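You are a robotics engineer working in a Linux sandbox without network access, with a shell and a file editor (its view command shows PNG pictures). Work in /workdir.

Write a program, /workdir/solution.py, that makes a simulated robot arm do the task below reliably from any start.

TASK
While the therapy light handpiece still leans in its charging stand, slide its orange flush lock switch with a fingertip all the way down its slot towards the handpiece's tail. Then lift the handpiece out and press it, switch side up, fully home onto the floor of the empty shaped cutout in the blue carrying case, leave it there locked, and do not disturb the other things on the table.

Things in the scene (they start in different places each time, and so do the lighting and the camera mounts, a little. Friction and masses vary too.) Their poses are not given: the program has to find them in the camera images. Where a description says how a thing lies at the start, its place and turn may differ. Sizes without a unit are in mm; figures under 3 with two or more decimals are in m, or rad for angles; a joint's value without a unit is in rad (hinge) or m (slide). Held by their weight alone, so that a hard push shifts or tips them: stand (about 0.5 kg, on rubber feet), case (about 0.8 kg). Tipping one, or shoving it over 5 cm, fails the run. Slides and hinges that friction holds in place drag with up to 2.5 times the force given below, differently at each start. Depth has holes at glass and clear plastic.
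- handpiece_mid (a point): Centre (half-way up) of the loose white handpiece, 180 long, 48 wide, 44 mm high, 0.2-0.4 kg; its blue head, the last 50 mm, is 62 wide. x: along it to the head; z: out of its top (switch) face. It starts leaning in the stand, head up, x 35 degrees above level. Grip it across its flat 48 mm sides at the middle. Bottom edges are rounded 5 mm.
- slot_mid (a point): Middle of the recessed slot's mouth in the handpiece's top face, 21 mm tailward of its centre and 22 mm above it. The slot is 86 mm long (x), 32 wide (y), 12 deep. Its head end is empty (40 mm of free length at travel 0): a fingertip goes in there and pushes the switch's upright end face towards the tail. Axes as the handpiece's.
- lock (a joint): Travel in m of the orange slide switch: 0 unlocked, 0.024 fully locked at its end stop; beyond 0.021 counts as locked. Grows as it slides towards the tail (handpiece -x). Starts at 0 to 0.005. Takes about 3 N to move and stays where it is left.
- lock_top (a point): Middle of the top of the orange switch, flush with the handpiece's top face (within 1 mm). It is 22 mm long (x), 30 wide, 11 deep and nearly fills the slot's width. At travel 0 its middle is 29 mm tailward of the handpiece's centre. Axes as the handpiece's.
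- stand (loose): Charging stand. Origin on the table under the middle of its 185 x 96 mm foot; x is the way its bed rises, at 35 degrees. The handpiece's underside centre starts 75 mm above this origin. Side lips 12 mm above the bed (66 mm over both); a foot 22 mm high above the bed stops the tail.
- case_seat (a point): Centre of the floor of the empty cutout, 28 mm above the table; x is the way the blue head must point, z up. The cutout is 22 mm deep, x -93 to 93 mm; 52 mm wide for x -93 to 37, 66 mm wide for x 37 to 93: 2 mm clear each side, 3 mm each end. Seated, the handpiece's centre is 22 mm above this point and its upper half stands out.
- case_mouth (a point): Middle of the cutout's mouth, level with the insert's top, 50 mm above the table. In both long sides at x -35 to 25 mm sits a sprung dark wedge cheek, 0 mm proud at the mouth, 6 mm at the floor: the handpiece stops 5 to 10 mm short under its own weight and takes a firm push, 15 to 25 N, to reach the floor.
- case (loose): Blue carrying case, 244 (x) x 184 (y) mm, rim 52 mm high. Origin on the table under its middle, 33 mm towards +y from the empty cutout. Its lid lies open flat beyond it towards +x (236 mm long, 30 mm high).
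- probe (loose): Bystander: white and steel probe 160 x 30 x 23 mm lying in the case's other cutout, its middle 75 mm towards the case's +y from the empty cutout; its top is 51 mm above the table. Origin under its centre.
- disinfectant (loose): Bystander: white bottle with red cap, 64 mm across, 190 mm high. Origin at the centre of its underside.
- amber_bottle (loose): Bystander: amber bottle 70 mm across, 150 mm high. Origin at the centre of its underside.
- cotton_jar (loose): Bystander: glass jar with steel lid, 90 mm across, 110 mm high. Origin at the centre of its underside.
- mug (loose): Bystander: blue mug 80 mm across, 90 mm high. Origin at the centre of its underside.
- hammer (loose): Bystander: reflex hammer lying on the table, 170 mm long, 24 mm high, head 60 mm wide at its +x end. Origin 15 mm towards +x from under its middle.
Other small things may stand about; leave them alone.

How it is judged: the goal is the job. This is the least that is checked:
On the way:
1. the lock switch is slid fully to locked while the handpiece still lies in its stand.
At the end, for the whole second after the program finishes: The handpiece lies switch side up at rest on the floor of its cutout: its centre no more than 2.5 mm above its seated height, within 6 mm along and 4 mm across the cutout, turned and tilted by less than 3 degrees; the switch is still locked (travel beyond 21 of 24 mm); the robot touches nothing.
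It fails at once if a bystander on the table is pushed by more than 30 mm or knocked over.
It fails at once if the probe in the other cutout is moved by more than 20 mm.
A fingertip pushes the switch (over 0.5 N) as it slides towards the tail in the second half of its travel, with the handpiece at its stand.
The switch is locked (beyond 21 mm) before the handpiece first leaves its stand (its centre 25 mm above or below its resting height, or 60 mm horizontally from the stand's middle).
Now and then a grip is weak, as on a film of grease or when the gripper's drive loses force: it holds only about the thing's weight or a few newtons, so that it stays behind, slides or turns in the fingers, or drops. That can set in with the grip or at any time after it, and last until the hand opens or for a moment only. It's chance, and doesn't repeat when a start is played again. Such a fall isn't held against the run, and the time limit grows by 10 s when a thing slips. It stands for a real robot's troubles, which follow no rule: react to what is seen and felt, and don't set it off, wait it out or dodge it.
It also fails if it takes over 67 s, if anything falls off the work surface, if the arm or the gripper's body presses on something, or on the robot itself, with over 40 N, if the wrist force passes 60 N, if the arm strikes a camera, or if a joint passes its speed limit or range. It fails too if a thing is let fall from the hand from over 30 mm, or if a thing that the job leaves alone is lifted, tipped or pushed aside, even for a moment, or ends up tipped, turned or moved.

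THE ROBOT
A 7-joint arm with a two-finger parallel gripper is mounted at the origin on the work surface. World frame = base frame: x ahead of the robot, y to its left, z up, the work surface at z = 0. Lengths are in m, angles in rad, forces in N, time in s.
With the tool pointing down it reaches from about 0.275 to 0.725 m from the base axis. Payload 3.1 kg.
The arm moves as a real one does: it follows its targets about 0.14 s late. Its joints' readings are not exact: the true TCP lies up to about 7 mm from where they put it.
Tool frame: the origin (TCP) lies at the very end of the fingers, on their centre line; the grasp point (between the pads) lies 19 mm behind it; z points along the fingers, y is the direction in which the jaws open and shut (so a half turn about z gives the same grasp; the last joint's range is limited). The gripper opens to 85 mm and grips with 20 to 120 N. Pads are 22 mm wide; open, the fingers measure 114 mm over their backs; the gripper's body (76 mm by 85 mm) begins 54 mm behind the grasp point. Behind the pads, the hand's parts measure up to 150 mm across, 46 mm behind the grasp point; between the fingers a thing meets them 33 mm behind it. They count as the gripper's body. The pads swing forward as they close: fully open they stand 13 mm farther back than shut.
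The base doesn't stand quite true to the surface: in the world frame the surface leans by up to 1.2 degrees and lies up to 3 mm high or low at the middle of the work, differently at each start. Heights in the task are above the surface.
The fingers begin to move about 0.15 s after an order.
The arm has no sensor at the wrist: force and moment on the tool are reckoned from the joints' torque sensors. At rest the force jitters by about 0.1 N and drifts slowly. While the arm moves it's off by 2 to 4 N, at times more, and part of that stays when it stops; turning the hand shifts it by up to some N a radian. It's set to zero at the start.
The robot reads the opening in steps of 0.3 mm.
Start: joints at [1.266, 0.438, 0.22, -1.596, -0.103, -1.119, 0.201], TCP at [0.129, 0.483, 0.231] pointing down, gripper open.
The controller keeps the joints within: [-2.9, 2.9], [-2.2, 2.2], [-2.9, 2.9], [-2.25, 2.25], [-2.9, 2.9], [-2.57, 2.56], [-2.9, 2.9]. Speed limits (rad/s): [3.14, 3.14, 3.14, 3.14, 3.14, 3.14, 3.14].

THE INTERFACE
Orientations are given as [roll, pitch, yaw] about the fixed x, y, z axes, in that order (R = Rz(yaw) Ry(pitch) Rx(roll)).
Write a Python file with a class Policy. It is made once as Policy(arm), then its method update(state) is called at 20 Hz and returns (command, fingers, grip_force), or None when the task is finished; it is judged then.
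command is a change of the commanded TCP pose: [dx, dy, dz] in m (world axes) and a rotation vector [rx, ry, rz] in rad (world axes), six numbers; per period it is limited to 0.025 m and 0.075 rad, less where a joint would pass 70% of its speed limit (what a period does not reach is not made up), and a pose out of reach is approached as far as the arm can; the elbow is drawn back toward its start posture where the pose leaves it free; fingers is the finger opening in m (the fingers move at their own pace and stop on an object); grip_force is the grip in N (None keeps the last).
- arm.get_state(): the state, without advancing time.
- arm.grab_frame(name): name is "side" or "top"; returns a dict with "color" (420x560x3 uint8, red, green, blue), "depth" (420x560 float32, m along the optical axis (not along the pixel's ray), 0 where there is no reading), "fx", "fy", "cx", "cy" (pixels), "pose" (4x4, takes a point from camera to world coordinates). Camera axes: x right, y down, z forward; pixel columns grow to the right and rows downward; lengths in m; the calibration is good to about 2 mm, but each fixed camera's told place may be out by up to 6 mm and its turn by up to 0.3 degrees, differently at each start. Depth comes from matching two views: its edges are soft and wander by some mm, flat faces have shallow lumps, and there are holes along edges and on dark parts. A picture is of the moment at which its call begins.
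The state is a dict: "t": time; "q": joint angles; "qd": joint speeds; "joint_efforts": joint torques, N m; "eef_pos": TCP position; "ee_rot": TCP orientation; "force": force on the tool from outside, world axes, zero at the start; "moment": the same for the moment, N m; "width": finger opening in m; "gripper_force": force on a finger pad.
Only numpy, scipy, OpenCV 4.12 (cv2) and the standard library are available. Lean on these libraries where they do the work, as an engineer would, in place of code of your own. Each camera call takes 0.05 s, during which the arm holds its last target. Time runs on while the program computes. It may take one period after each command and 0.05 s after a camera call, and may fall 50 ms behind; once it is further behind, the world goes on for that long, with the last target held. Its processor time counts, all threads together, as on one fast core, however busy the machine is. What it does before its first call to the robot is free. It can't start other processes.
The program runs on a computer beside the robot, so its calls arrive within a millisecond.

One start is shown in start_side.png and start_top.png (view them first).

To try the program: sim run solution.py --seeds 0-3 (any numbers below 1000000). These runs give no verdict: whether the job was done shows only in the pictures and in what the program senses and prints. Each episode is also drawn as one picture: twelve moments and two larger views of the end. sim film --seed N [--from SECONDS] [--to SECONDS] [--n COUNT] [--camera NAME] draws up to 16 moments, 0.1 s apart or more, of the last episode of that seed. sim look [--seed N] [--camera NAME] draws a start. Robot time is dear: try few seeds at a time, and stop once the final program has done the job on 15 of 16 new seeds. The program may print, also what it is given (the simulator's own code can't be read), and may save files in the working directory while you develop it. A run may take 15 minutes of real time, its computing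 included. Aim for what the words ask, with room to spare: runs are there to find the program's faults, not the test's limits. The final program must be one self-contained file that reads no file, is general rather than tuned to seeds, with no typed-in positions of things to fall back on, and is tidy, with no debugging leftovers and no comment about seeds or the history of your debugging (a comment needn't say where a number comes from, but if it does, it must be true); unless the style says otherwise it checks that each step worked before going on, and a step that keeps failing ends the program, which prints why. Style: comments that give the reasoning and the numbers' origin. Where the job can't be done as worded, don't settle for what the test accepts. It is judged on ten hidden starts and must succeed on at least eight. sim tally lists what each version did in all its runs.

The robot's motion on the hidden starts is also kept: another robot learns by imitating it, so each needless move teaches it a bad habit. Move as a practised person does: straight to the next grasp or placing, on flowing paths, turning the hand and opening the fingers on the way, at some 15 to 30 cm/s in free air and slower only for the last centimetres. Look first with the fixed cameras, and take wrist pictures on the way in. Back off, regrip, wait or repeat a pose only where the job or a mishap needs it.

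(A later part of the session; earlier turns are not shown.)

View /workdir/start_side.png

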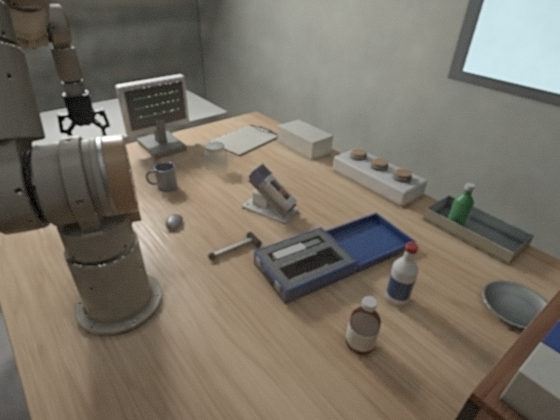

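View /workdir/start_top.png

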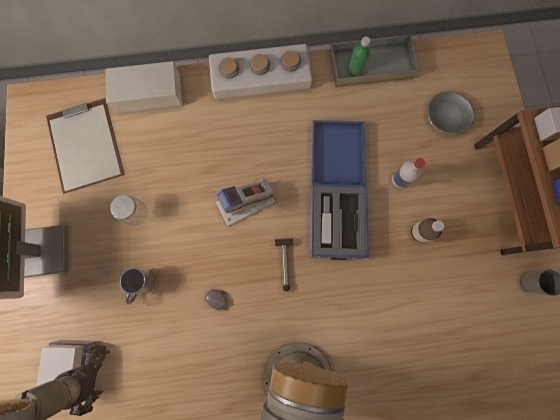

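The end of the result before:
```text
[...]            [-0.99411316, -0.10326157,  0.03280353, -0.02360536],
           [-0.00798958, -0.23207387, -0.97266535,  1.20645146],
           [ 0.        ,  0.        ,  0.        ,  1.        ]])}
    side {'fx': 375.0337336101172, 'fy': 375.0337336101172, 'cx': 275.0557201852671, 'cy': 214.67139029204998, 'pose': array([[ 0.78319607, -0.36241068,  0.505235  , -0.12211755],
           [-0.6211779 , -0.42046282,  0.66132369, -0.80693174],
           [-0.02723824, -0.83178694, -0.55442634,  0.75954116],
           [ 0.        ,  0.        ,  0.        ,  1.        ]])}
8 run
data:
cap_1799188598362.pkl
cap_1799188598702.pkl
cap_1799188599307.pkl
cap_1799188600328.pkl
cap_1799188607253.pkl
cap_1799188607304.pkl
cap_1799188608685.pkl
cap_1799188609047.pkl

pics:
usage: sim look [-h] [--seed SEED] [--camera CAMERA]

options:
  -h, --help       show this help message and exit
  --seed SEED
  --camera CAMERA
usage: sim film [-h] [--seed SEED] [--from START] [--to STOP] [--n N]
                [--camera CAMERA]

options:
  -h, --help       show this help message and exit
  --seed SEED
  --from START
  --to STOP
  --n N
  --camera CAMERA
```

```bash
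cd /workdir/data; i=0; for n in 600328 598362 599307 598702 607253 607304 608685 609047; do mv cap_1799188$n.pkl s$i.pkl; i=$((i+1)); done; cd ..
cat > v.py <<'E'
import numpy as np,pickle,cv2
def load(i): return pickle.load(open(f'data/s{i}.pkl','rb'))[0]
if __name__=='__main__':
  ims=[load(i)['top'][0]['color'][60:380,80:500,::-1] for i in range(8)]
  cv2.imwrite('a.png',np.vstack([np.hstack(ims[:4]),np.hstack(ims[4:])]))
  ims=[load(i)['side'][0]['color'][60:380,80:500,::-1] for i in range(8)]
  cv2.imwrite('b.png',np.vstack([np.hstack(ims[:4]),np.hstack(ims[4:])]))
E
python3 v.py
```

View /workdir/a.png

View /workdir/b.png

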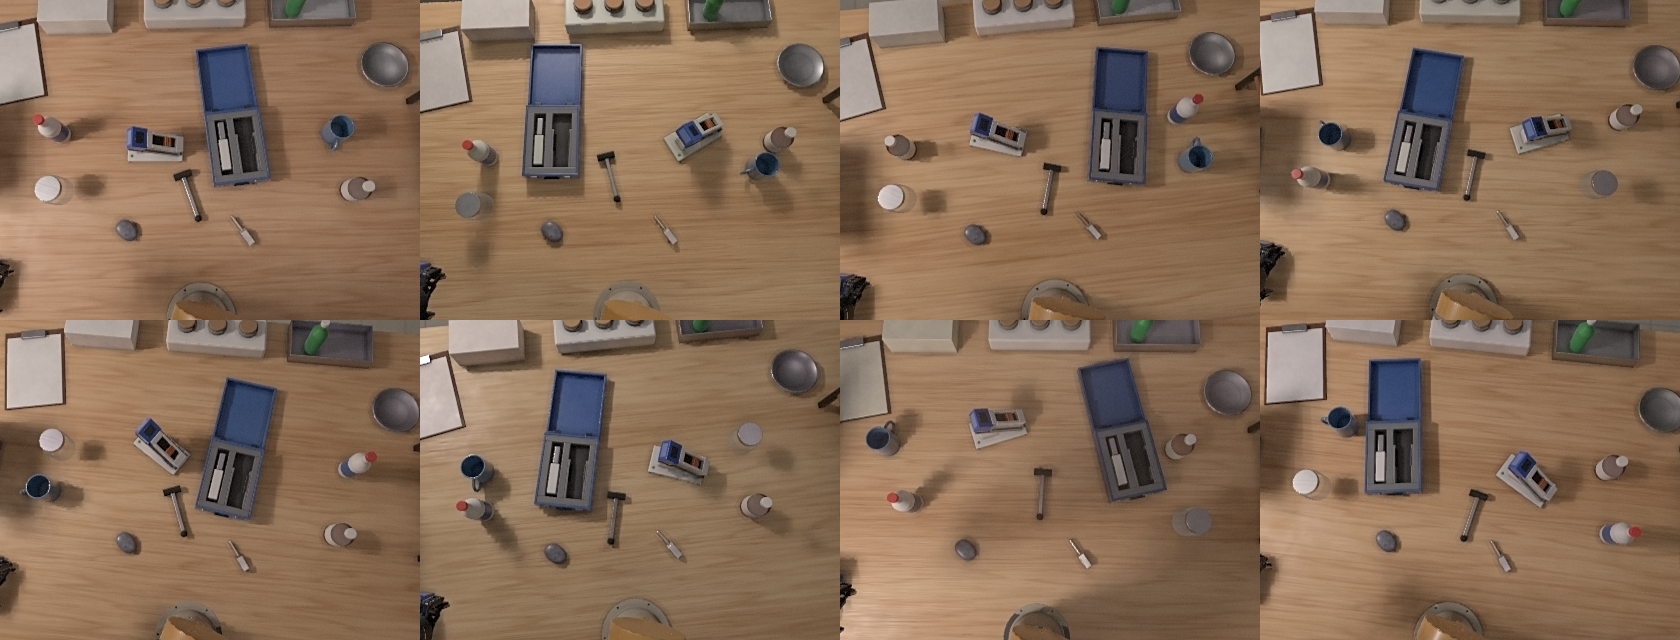

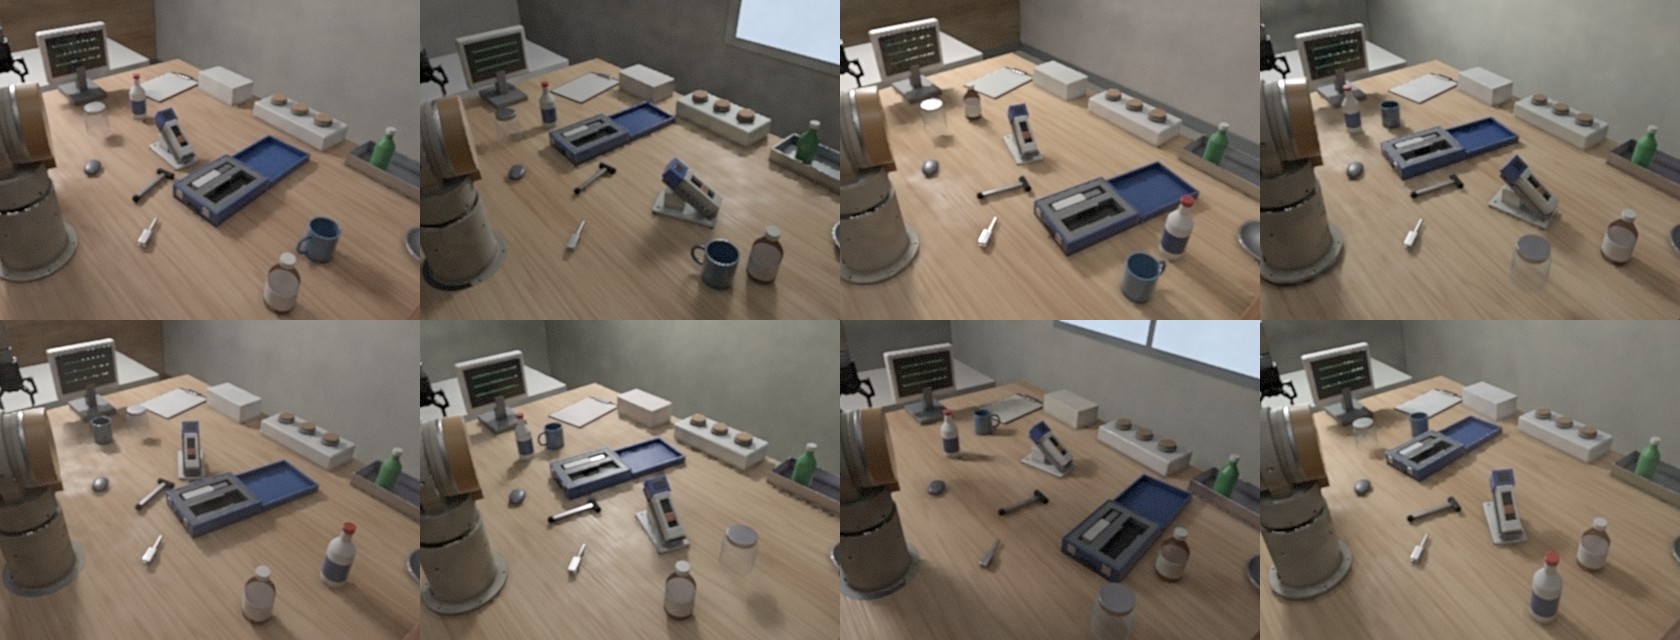

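```bash
cd /workdir; cat > v2.py <<'E'
from v import *
def cloud(f,d=None):
    d=f['depth'] if d is None else d
    v,u=np.mgrid[:420,:560]
    p=np.stack([(u-f['cx'])/f['fx']*d,(v-f['cy'])/f['fy']*d,d],-1)
    return p@f['pose'][:3,:3].T+f['pose'][:3,3]
if __name__=='__main__':
  rows=[]
  for i,n,(x,y) in [(0,'top',(195,150)),(1,'top',(170,140)),(0,'side',(215,160)),(3,'side',(200,175))]:
    fs=load(i)[n]; f=fs[0]
    P=cloud(f); h=np.clip((P[...,2]+.02)/.2*255,0,255).astype(np.uint8); h=cv2.applyColorMap(h,cv2.COLORMAP_TURBO); h[f['depth']==0]=0
    c=np.mean([g['color'] for g in fs],0).astype(np.uint8)[...,::-1]
    print(np.std((fs[0]['depth']-fs[1]['depth'])[300:330,330:380]), np.std(fs[0]['color'].astype(float)-fs[1]['color']), np.std(P[300:330,330:380,2]))
    rows.append(np.hstack([cv2.resize(a[y:y+105,x:x+220],None,fx=4,fy=4,interpolation=cv2.INTER_CUBIC if a is c else 0) for a in (c,h)]))
  cv2.imwrite('a.png',np.vstack(rows))
E
python3 v2.py
```

View /workdir/a.png

```text
0.07878387 2.369203645762816 0.043957543692470506
0.109319344 2.4226512281681076 0.07041491033763198
0.17677288 2.86966022383061 0.21983922377991244
0.13048123 2.824953948192394 0.3120075211478856
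```

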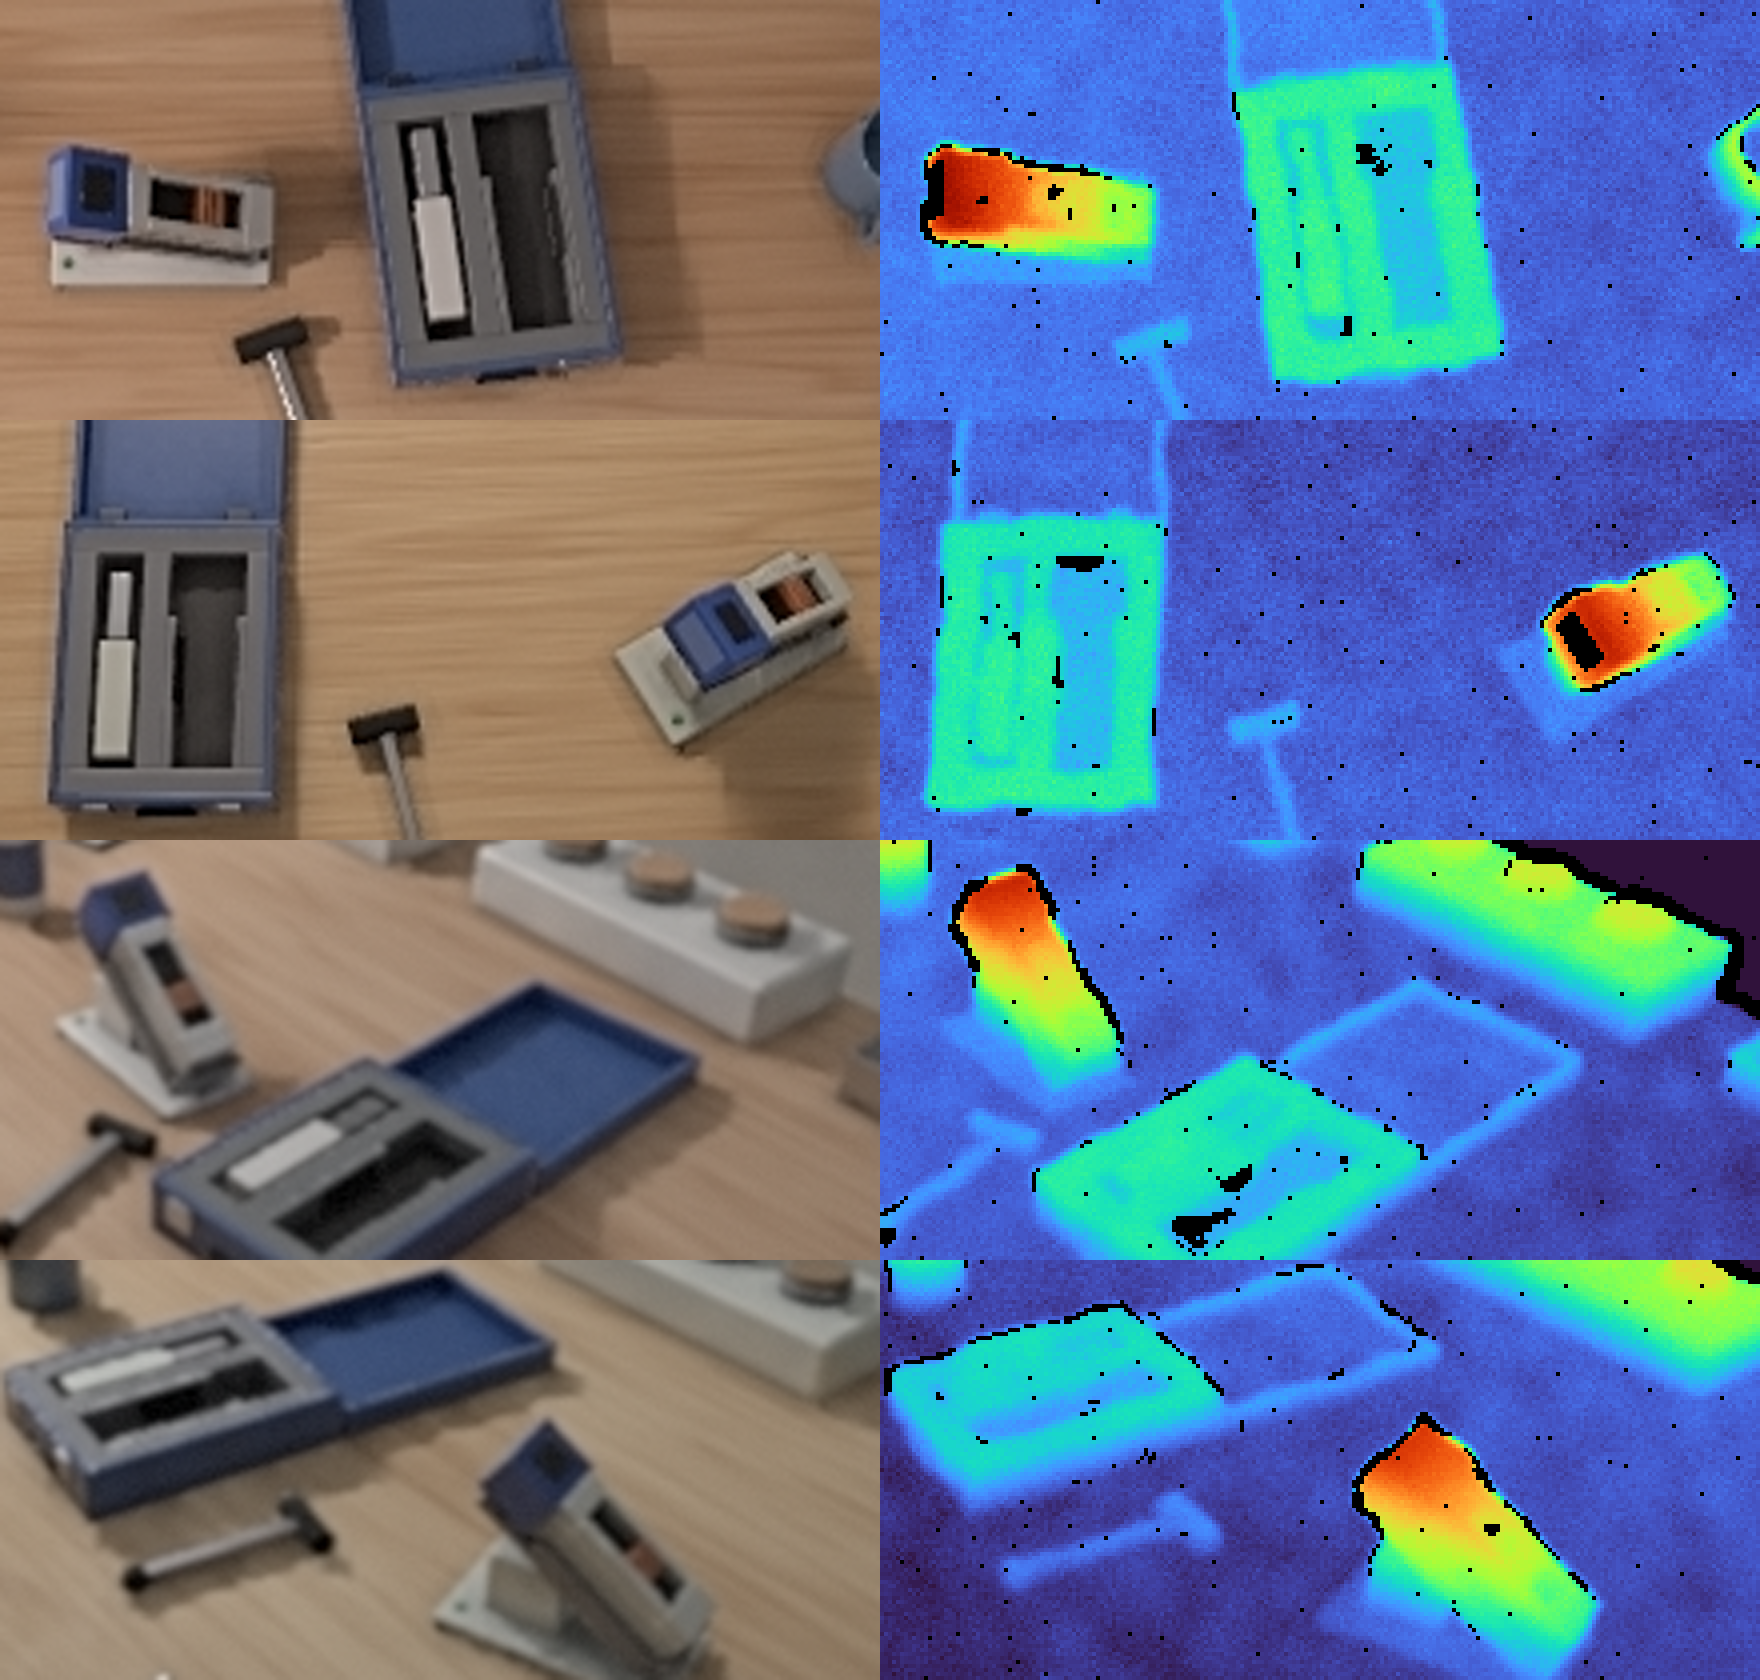

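```bash
cd /workdir; cat > per.py <<'E'
import cv2
import numpy as np
from scipy import ndimage
from scipy.spatial.transform import Rotation

cv2.setNumThreads(1)
MM = 1e-3
UP = np.array([0.0, 0.0, 1.0])
LEAN = np.radians(35)

def pose(R=np.eye(3), p=(0, 0, 0)):
    T = np.eye(4)
    T[:3, :3], T[:3, 3] = R, p
    return T
def shift(x=0.0, y=0.0, z=0.0):
    return pose(p=(x, y, z))
def turn(x=0.0, y=0.0, z=0.0):
    return pose(Rotation.from_rotvec([x, y, z]).as_matrix())
def apply(T, pts):
    return pts @ T[:3, :3].T + T[:3, 3]
inv = np.linalg.inv
def unit(v):
    return v / np.linalg.norm(v, axis=-1, keepdims=True)
def frame(x, z, p):
    z = unit(z)
    y = unit(np.cross(z, x))
    return pose(np.column_stack([np.cross(y, z), y, z]), p)

class View:
    def __init__(self, frames, fix=np.eye(4)):
        f = frames[0]
        self.f = np.array([f['fx'], f['fy']]); self.c = np.array([f['cx'], f['cy']])
        self.pose = fix @ f['pose']
        self.color = sum(g['color'].astype(np.float32) for g in frames) / len(frames)
        self.depth = sum(g['depth'] for g in frames) / np.maximum(sum((g['depth'] > 0).astype(np.float32) for g in frames), 1)
    def project(self, pts):
        c = (pts - self.pose[:3, 3]) @ self.pose[:3, :3]
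        return c[..., :2] / c[..., 2:] * self.f + self.c, c[..., 2]
    def cloud(self, centre=None, radius=None, step=1):
        u0 = v0 = 0; v1, u1 = self.depth.shape
        if centre is not None:
            uv, d = self.project(centre)
            u0, v0 = np.maximum(uv - self.f * radius / d, 0).astype(int)
            u1, v1 = np.maximum(uv + self.f * radius / d, 0).astype(int)
        v, u = np.nonzero(self.depth[v0:v1:step, u0:u1:step])
        v, u = v * step + v0, u * step + u0
        d = self.depth[v, u]
        cam = np.column_stack([(u - self.c[0]) / self.f[0] * d, (v - self.c[1]) / self.f[1] * d, d])
        return apply(self.pose, cam), self.color[v, u]
    def sample(self, image, uv, how=cv2.INTER_LINEAR):
        m = uv.reshape(len(uv), -1, 2).astype(np.float32)
        return cv2.remap(image, m, None, how, borderMode=cv2.BORDER_REPLICATE).reshape(uv.shape[:-1] + image.shape[2:])

def is_blue(c):
    return (c[..., 2] > 1.25 * c[..., 0]) & (c[..., 2] > 1.15 * c[..., 1]) & (c[..., 2] > 25)

def find_table(view):
    p, _ = view.cloud(step=3)
    p = p[(abs(p[:, 0] - 0.5) < 0.25) & (abs(p[:, 1]) < 0.42) & (abs(p[:, 2]) < 0.03)]
    A = np.column_stack([p[:, :2], np.ones(len(p))])
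    keep = np.ones(len(p), bool)
    for tol in (10, 6, 4, 4, 4):
        k = np.linalg.lstsq(A[keep], p[keep, 2], rcond=None)[0]
        keep = abs(A @ k - p[:, 2]) < tol * MM
    return frame([1, 0, 0], np.array([-k[0], -k[1], 1]), [0, 0, k[2]])

def clusters(xy, cell=5 * MM, least=60, open_=0):
    ij = ((xy - xy.min(0)) / cell).astype(int)
    grid = np.zeros(ij.max(0) + 1, np.uint8)
    grid[tuple(ij.T)] = 1
    if open_:
        grid = cv2.morphologyEx(grid, cv2.MORPH_OPEN, np.ones((open_, open_), np.uint8))
    label = cv2.connectedComponents(grid)[1][tuple(ij.T)]
    return [np.flatnonzero(label == k) for k in np.flatnonzero(np.bincount(label) >= least) if k]

def outline(corners, z, closed=True):
    c = [(x, y, z) for x, y in corners]
    return list(zip(c, c[1:] + c[:1] * closed))
def rect(x0, x1, y0, y1):
    return [(x0, y0), (x1, y0), (x1, y1), (x0, y1)]

class Model:
    def __init__(self, solids, hollows, edges):
        self.solids = np.array(solids, float).reshape(-1, 3, 2) * MM
        self.hollows = np.array(hollows, float).reshape(-1, 3, 2) * MM
        pieces = []
        for a, b in np.array(edges, float) * MM:
            n = max(1, int(np.linalg.norm(b - a) / (12 * MM)))
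            t = (np.arange(n)[:, None] + [0.2, 0.5, 0.8]) / n
            pieces.append(a + t[..., None] * (b - a))
        self.pieces = np.concatenate(pieces)
    @staticmethod
    def _boxes(boxes, p):
        q = abs(p[:, None] - boxes.mean(2)) - (boxes[..., 1] - boxes[..., 0]) / 2
        return (np.linalg.norm(np.maximum(q, 0), axis=2) + np.minimum(q.max(2), 0)).min(1)
    def distance(self, p):
        d = self._boxes(self.solids, p)
        return np.maximum(d, -self._boxes(self.hollows, p)) if len(self.hollows) else d
    def hides(self, p, eye):
        ray = unit(eye - p)[:, None, :, None]
        t = (self.solids + [0.3 * MM, -0.3 * MM] - p[:, None, :, None]) / np.where(ray == 0, 1e-9, ray)
        return (np.maximum(t.min(3).max(2), 0) < t.max(3).min(2)).any(1)

HP_SHAPE = [(-90, -24), (40, -24), (40, -31), (90, -31), (90, 31), (40, 31), (40, 24), (-90, 24)]
HANDPIECE = Model([(-90, 90, -24, 24, -22, 22), (40, 90, -31, 31, -22, 22)], [],
    outline(HP_SHAPE, 22) + outline(HP_SHAPE, -20) + outline(rect(-64, 22, -16, 16), 22) + [((40, -24, 22), (40, 24, 22))]
    + [((x, y, -17), (x, y, 22)) for x, y in HP_SHAPE])
CUT = [(-93, -26), (37, -26), (37, -33), (93, -33), (93, 33), (37, 33), (37, 26), (-93, 26)]
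CASE = Model([(-122, 122, -59, 125, -28, 22)], [(-93, 93, -26, 26, 0, 60), (37, 93, -33, 33, 0, 60)],
    outline(CUT, 22) + outline(rect(-122, 122, -59, 125), 24))

def edge_terms(view, model, T, reach, blockers=()):
    eye = view.pose[:3, 3]
    P = apply(T, model.pieces[~model.hides(model.pieces[:, 1], apply(inv(T), eye))])
    for m, B in blockers:
        P = P[~m.hides(apply(inv(B), P[:, 1]), apply(inv(B), eye))]
    uv, d = view.project(P)
    along = uv[:, 2] - uv[:, 0]
    n = unit(along)[:, ::-1] * [1, -1]
    s = np.arange(-reach - 0.75, reach + 0.76, 0.25)
    prof = view.sample(view.color, uv[:, :, None] + s[:, None] * n[:, None, None], cv2.INTER_CUBIC).mean(1)
    g = np.linalg.norm(prof[:, 4:] - prof[:, :-4], axis=2); s = s[2:-2]
    peak = (g[:, 1:-1] >= g[:, :-2]) & (g[:, 1:-1] > g[:, 2:])
    score = peak * g[:, 1:-1] * np.exp(-0.5 * (s[1:-1] / (0.7 * reach)) ** 2)
    k = score.argmax(1) + 1; i = np.arange(len(k))
    a, b, c = g[i, k - 1], g[i, k], g[i, k + 1]
    off = s[k] + 0.125 * (c - a) / np.maximum(2 * b - a - c, 1e-6)
    seen = view.sample(view.depth, uv[:, 1], cv2.INTER_NEAREST)
    ok = (score.max(1) > 5) & ((seen == 0) | (seen > d[:, 1] - 20 * MM))
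    # plane through eye and edge
    N = unit(np.cross(P[:, 2] - P[:, 0], P[:, 1] - eye))
    gain = ((view.project(P[:, 1] + N * MM)[0] - uv[:, 1]) * n).sum(1) / MM
    return P[ok, 1], N[ok], (off / gain)[ok], np.minimum(b[ok] / 25, 1)

def depth_terms(view, model, T, pts, gate):
    q = apply(inv(T), pts)
    d = model.distance(q)
    q, d = q[abs(d) < gate], d[abs(d) < gate]
    N = np.column_stack([model.distance(q + e) - d for e in np.eye(3) * 1e-5]) / 1e-5 @ T[:3, :3].T
    P = apply(T, q)
    facing = (N * unit(view.pose[:3, 3] - P)).sum(1)
    ok = facing > 0.3
    return P[ok], N[ok], d[ok], np.ones(ok.sum())

def fit(model, T, views, free=np.eye(6), stages=((15, 0), (10, 0), (8, 3), (6, 2), (6, 1.5), (6, 1.5), (6, 1.25)), blockers=()):
    clouds = []
    for v in views:
        p = v.cloud(T[:3, 3], 0.19, 2)[0]
        clouds.append(p[model.distance(apply(inv(T), p)) < 2 * stages[0][0] * MM])
    for gate, reach in stages:
        H = np.diag([1 / 0.004 ** 2] * 3 + [1 / 0.04 ** 2] * 3); g = np.zeros(6)
        for v, pts in zip(views, clouds):
            terms = [(depth_terms(v, model, T, pts, gate * MM), 4 * MM, gate * MM / 2)]
            if reach:
                terms.append((edge_terms(v, model, T, reach, blockers), 1 * MM, reach * MM))
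            for (P, N, r, w), sigma, scale in terms:
                J = np.hstack([N, np.cross(P - T[:3, 3], N)])
                w = w / (1 + (r / scale) ** 2) / sigma ** 2
                H += J.T @ (J * w[:, None]); g += J.T @ (w * r)
        x = free.T @ np.linalg.solve(free @ H @ free.T, free @ g)
        T = pose(turn(*x[3:])[:3, :3] @ T[:3, :3], T[:3, 3] + x[:3])
    return T

def on_table(table, lift=False):
    R = table[:3, :3].T
    z = np.zeros(3)
    return np.array([np.r_[R[0], z], np.r_[R[1], z], np.r_[z, R[2]]] + [np.r_[R[2], z]] * lift)

def coarse(view, table):
    p, c = view.cloud()
    p = apply(inv(table), p)
    r = np.hypot(p[:, 0], p[:, 1])
    k = (r > 0.2) & (r < 1.0) & (p[:, 0] > 0) & (p[:, 2] > -0.01) & (p[:, 2] < 0.21)
    p, blue = p[k], is_blue(c[k])
    case = hp = None
    top = p[abs(p[:, 2] - 0.051) < 0.008]
    best = 0
    for k in clusters(top[:, :2], least=800, open_=3):
        (x, y), size, ang = cv2.minAreaRect(top[k, :2].astype(np.float32))
        if abs(max(size) - 0.244) > 0.03 or abs(min(size) - 0.184) > 0.03: continue
        for q in range(4):
            T = shift(x, y) @ turn(z=np.radians(ang + 90 * q))
            l = apply(inv(T), p[blue])
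            lid = np.sum((abs(l[:, 0] - 0.24) < 0.11) & (abs(l[:, 1]) < 0.09))
            if lid > best: best, case = lid, table @ T @ shift(0, -0.033, 0.028)
    high = p[:, 2] > 0.068
    p, blue = p[high], blue[high]
    best = 150
    for k in clusters(p[:, :2], least=200):
        head = blue[k] & (p[k, 2] > 0.125)
        if head.sum() < 30: continue
        q = p[k]
        body = q[~blue[k] & (q[:, 2] < 0.125)]
        x = head_xy = q[head].mean(0); d = x - body.mean(0)
        T = shift(*x[:2], 0.075) @ turn(z=np.arctan2(d[1], d[0])) @ shift(-0.030) @ turn(y=-LEAN) @ shift(z=0.022)
        n = np.sum(abs(HANDPIECE.distance(apply(inv(T), q))) < 0.008)
        if n > best: best, hp = n, table @ T
    return case, hp
E
cat > t1.py <<'E'
from per import *
from v import load
import time
def over(v,items,c,r=42,s=5):
    uv,_=v.project(c); u0,v0=(uv-r).astype(int)
    M=np.array([[s,0,-u0*s],[0,s,-v0*s]],float)
    im=cv2.warpAffine(np.clip(255*(v.color/220)**.75,0,255).astype(np.uint8)[...,::-1].copy(),M,(2*r*s,2*r*s),flags=cv2.INTER_CUBIC)
    for m,T in items:
        P=m.pieces[~m.hides(m.pieces[:,1],apply(inv(T),v.pose[:3,3]))].reshape(-1,3)
        for a in (v.project(apply(T,P))[0]-[u0,v0])*s: cv2.circle(im,tuple(np.round(a).astype(int).tolist()),1,(0,255,0),-1)
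    return im
def desc(T): return np.r_[T[:3,3]*1000,np.degrees(Rotation.from_matrix(T[:3,:3]).as_euler('xyz'))].round(1)
np.set_printoptions(suppress=True,linewidth=200,precision=2)
if __name__=='__main__':
  rows=[]
  for i in range(8):
    fr=load(i); t0=time.time()
    vs=[View(fr[n][:2]) for n in('top','side')]
    tb=[find_table(v) for v in vs]
    c0,h0=coarse(vs[0],tb[0])
    c=fit(CASE,c0,vs[:1],on_table(tb[0])); h=fit(HANDPIECE,h0,vs[:1],on_table(tb[0]))
    X=tb[1]@inv(tb[0])
    c2=fit(CASE,X@c,vs[1:],on_table(tb[1])); h2=fit(HANDPIECE,c2@inv(c)@h,vs[1:],on_table(tb[1]))
    print(i,time.time()-t0,desc(tb[0]),desc(tb[1])); print(' case',desc(c),desc(inv(c)@c0),desc(c2)-desc(c)); print(' hp',desc(h),desc(inv(h)@h0),desc(h2)-desc(h))
    print('  6dof',desc(inv(h)@fit(HANDPIECE,h,vs[:1])),desc(inv(h2)@fit(HANDPIECE,h2,vs[1:])),desc(inv(c)@fit(CASE,c,vs[:1])),desc(inv(c2)@fit(CASE,c2,vs[1:])))
    rows.append(np.hstack([over(vs[0],[(CASE,c)],c[:3,3],54,4),over(vs[1],[(CASE,c2)],c2[:3,3],54,4),over(vs[0],[(HANDPIECE,h)],h[:3,3],36,6),over(vs[1],[(HANDPIECE,h2)],h2[:3,3],36,6)]))
  cv2.imwrite('a.png',np.vstack(rows[:4]));cv2.imwrite('b.png',np.vstack(rows[4:]))
E
python3 t1.py
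```

View /workdir/a.png

```text
0 0.16337132453918457 [0.  0.  6.8 0.7 0.  0. ] [0.  0.  3.4 0.9 0.3 0. ]
 case [ 542.7 -158.2   32.5    0.7   -0.     5.8] [ 2.8 -1.7 -0.  -0.   0.  -0.3] [-5.7 -3.6 -6.4  0.2  0.2  0. ]
 hp [547.8 132.7 101.3   0.  -35.7  89.1] [ 1.1  2.7 -0.8 -0.5 -0.  -0.8] [-7.  -1.8 -5.6  0.3 -0.2  1.6]
  6dof [-0.9 -0.8 -1.7 -0.4 -1.1  0.2] [-2.3 -0.1 -2.9  5.8 -0.1 -1.8] [-0.   0.2  0.2 -0.3 -0.1  0.1] [-0.  -0.  -0.1 -0.7  0.3  0.2]
1 0.15321922302246094 [ 0.   0.  11.3  0.2  1.1  0. ] [ 0.   0.   3.5 -0.1  1.1 -0. ]
 case [568.1 204.   29.4   0.2   1.1  -2.3] [-0.2 -0.6  0.   0.   0.  -0.1] [  7.7 -10.   -9.   -0.3   0.    0.3]
 hp [ 575.6 -254.4   92.5    1.   -35.7  119.2] [ 6.   1.9 -4.2  0.  -0.   0.1] [  7.2 -12.1  -6.7   0.2   0.3  -1.5]
  6dof [-1.1 -0.2 -0.7  0.1 -0.1 -0.1] [-1.   0.1 -1.   5.8 -0.  -0.8] [ 0.1 -0.1 -0.2 -0.6  0.2  0. ] [ 0.1 -0.   0.  -0.2  0.3  0.1]
2 0.14545178413391113 [ 0.   0.  -5.4  0.8 -0.4 -0. ] [ 0.   0.  -4.7  0.9 -0.6 -0. ]
 case [ 513.1 -301.1   21.7    0.9   -0.2  -11.1] [ 0.3  1.5  0.   0.   0.  -1.3] [-0.9  7.1  2.   0.1 -0.2  0. ]
 hp [590.5 125.2  93.2  -0.  -35.9  67.8] [ 0.6 -1.  -0.4  0.8 -0.   1.2] [-1.9  7.7  3.1 -0.2 -0.2 -1. ]
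  6dof [ 0.3  0.9  0.3 -1.3 -0.4  0.8] [-3.1 -0.8 -1.4  0.3 -0.  -1. ] [-0.  -0.1 -0.  -0.1  0.2 -0. ] [ 0.3  0.3 -0.2 -0.8  0.1  0. ]
3 0.1475996971130371 [ 0.   0.  -7.8  0.1 -1.1 -0. ] [  0.    0.  -19.    0.1  -1.2  -0. ]
 case [497.9 127.3  30.3   0.3  -1.1  -8.6] [ 2.5  0.4  0.   0.   0.  -0.1] [  2.8   6.2 -11.1  -0.1   0.    0.3]
 hp [ 578.4 -261.    96.    -1.4  -34.8  108.7] [ 8.6  3.9 -6.   0.4 -0.   0.5] [  3.2   3.7 -10.5   0.    0.1  -0.4]
  6dof [-1.  -0.4 -1.2 -0.  -0.9  0. ] [-1.  -0.2 -0.6  4.8  0.3 -0.7] [ 0.1  0.1 -0.6 -0.3  0.2  0. ] [ 0.6 -0.3  0.2 -0.4 -0.  -0.1]
4 0.1620168685913086 [ 0.   0.   2.  -0.2  0.7 -0. ] [ 0.   0.   5.5 -0.1  0.8 -0. ]
 case [ 506.1 -121.4   24.    -0.3    0.7   -8.3] [ 2.4 -1.5  0.  -0.   0.   0.3] [1.2 2.4 2.9 0.1 0.  0.2]
 hp [597.6 147.1  87.    0.6 -34.5  56.4] [-0.3  2.8  0.2 -0.8 -0.  -1.2] [ 0.6  4.4  3.5  0.1  0.  -0.4]
  6dof [-0.4 -0.4 -1.1 -0.7 -0.8  0.1] [-0.9 -0.4 -1.4 -1.4  0.6  0.6] [ 0.1  0.1 -0.5  0.3 -0.3  0. ] [ 0.4 -0.2 -0.  -0.6  0.1  0. ]
5 0.16562604904174805 [ 0.   0.  -2.4  1.   0.1  0. ] [ 0.   0.   6.   1.3 -0.1 -0. ]
 case [530.7 138.7  27.2   1.    0.3 -11.8] [ 1.5 -0.3 -0.   0.   0.   0.2] [-5.1 -7.1 10.7  0.3 -0.1 -0.1]
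 hp [ 518.3 -210.4   86.     0.6  -35.9   66.4] [ 4.5  2.2 -3.2  0.2 -0.   0.3] [ 1.9 -1.7  9.3 -0.2 -0.3  4.3]
  6dof [-0.6 -1.  -1.3  6.1 -1.1  2.1] [-3.8  2.2 -1.2  6.3 -0.4 -0.8] [ 0.  -0.1 -0.1 -0.6  0.2 -0. ] [ 0.2  1.6 -1.9 -0.1  0.6  0.7]
6 0.17717814445495605 [ 0.   0.   9.7 -0.   0.8 -0. ] [ 0.   0.  12.8  0.2  0.6  0. ]
 case [ 577.  -337.5   30.     0.1    0.8   12.5] [ 1.   0.8  0.   0.   0.  -0.7] [ 0.3  1.8  3.7  0.2 -0.2 -0.3]
 hp [687.2 130.4  93.2   0.9 -35.2 107.1] [11.4  6.8 -8.   2.9 -0.1  4.2] [ 2.7  0.5  5.7 -0.3 -0.2  2.8]
  6dof [-1.7 -0.6 -1.6  5.7 -0.5  0.2] [-1.1 -0.6 -1.7  6.7 -0.4 -1.8] [ 0.1 -0.1 -0.4  0.2 -0.   0. ] [ 0.1  0.1  0.5 -1.2  0.5  0.2]
7 0.15441513061523438 [ 0.   0.  -3.3  0.9 -0.7 -0. ] [ 0.   0.  -1.8  0.9 -0.5 -0. ]
 case [550.7 210.8  35.2   0.8  -0.9   8.2] [ 2.2 -0.7  0.  -0.   0.  -0.3] [-2.7  3.9 -1.2  0.1  0.3 -0.2]
 hp [ 513.7 -215.4   92.9   -0.3  -36.2   61.8] [ 3.6  3.1 -2.6 -1.3 -0.  -1.9] [-3.2  5.1 -1.   0.5  0.2 -7.4]
  6dof [-1.6 -2.3 -1.8 -0.5 -0.8 -1.1] [-0.4 -1.1 -1.5 -0.7  0.1  0.7] [ 0.3  0.1 -0.9 -0.2 -0.1 -0. ] [ 0.1 -0.  -0.1 -0.2 -0.2 -0.2]
```

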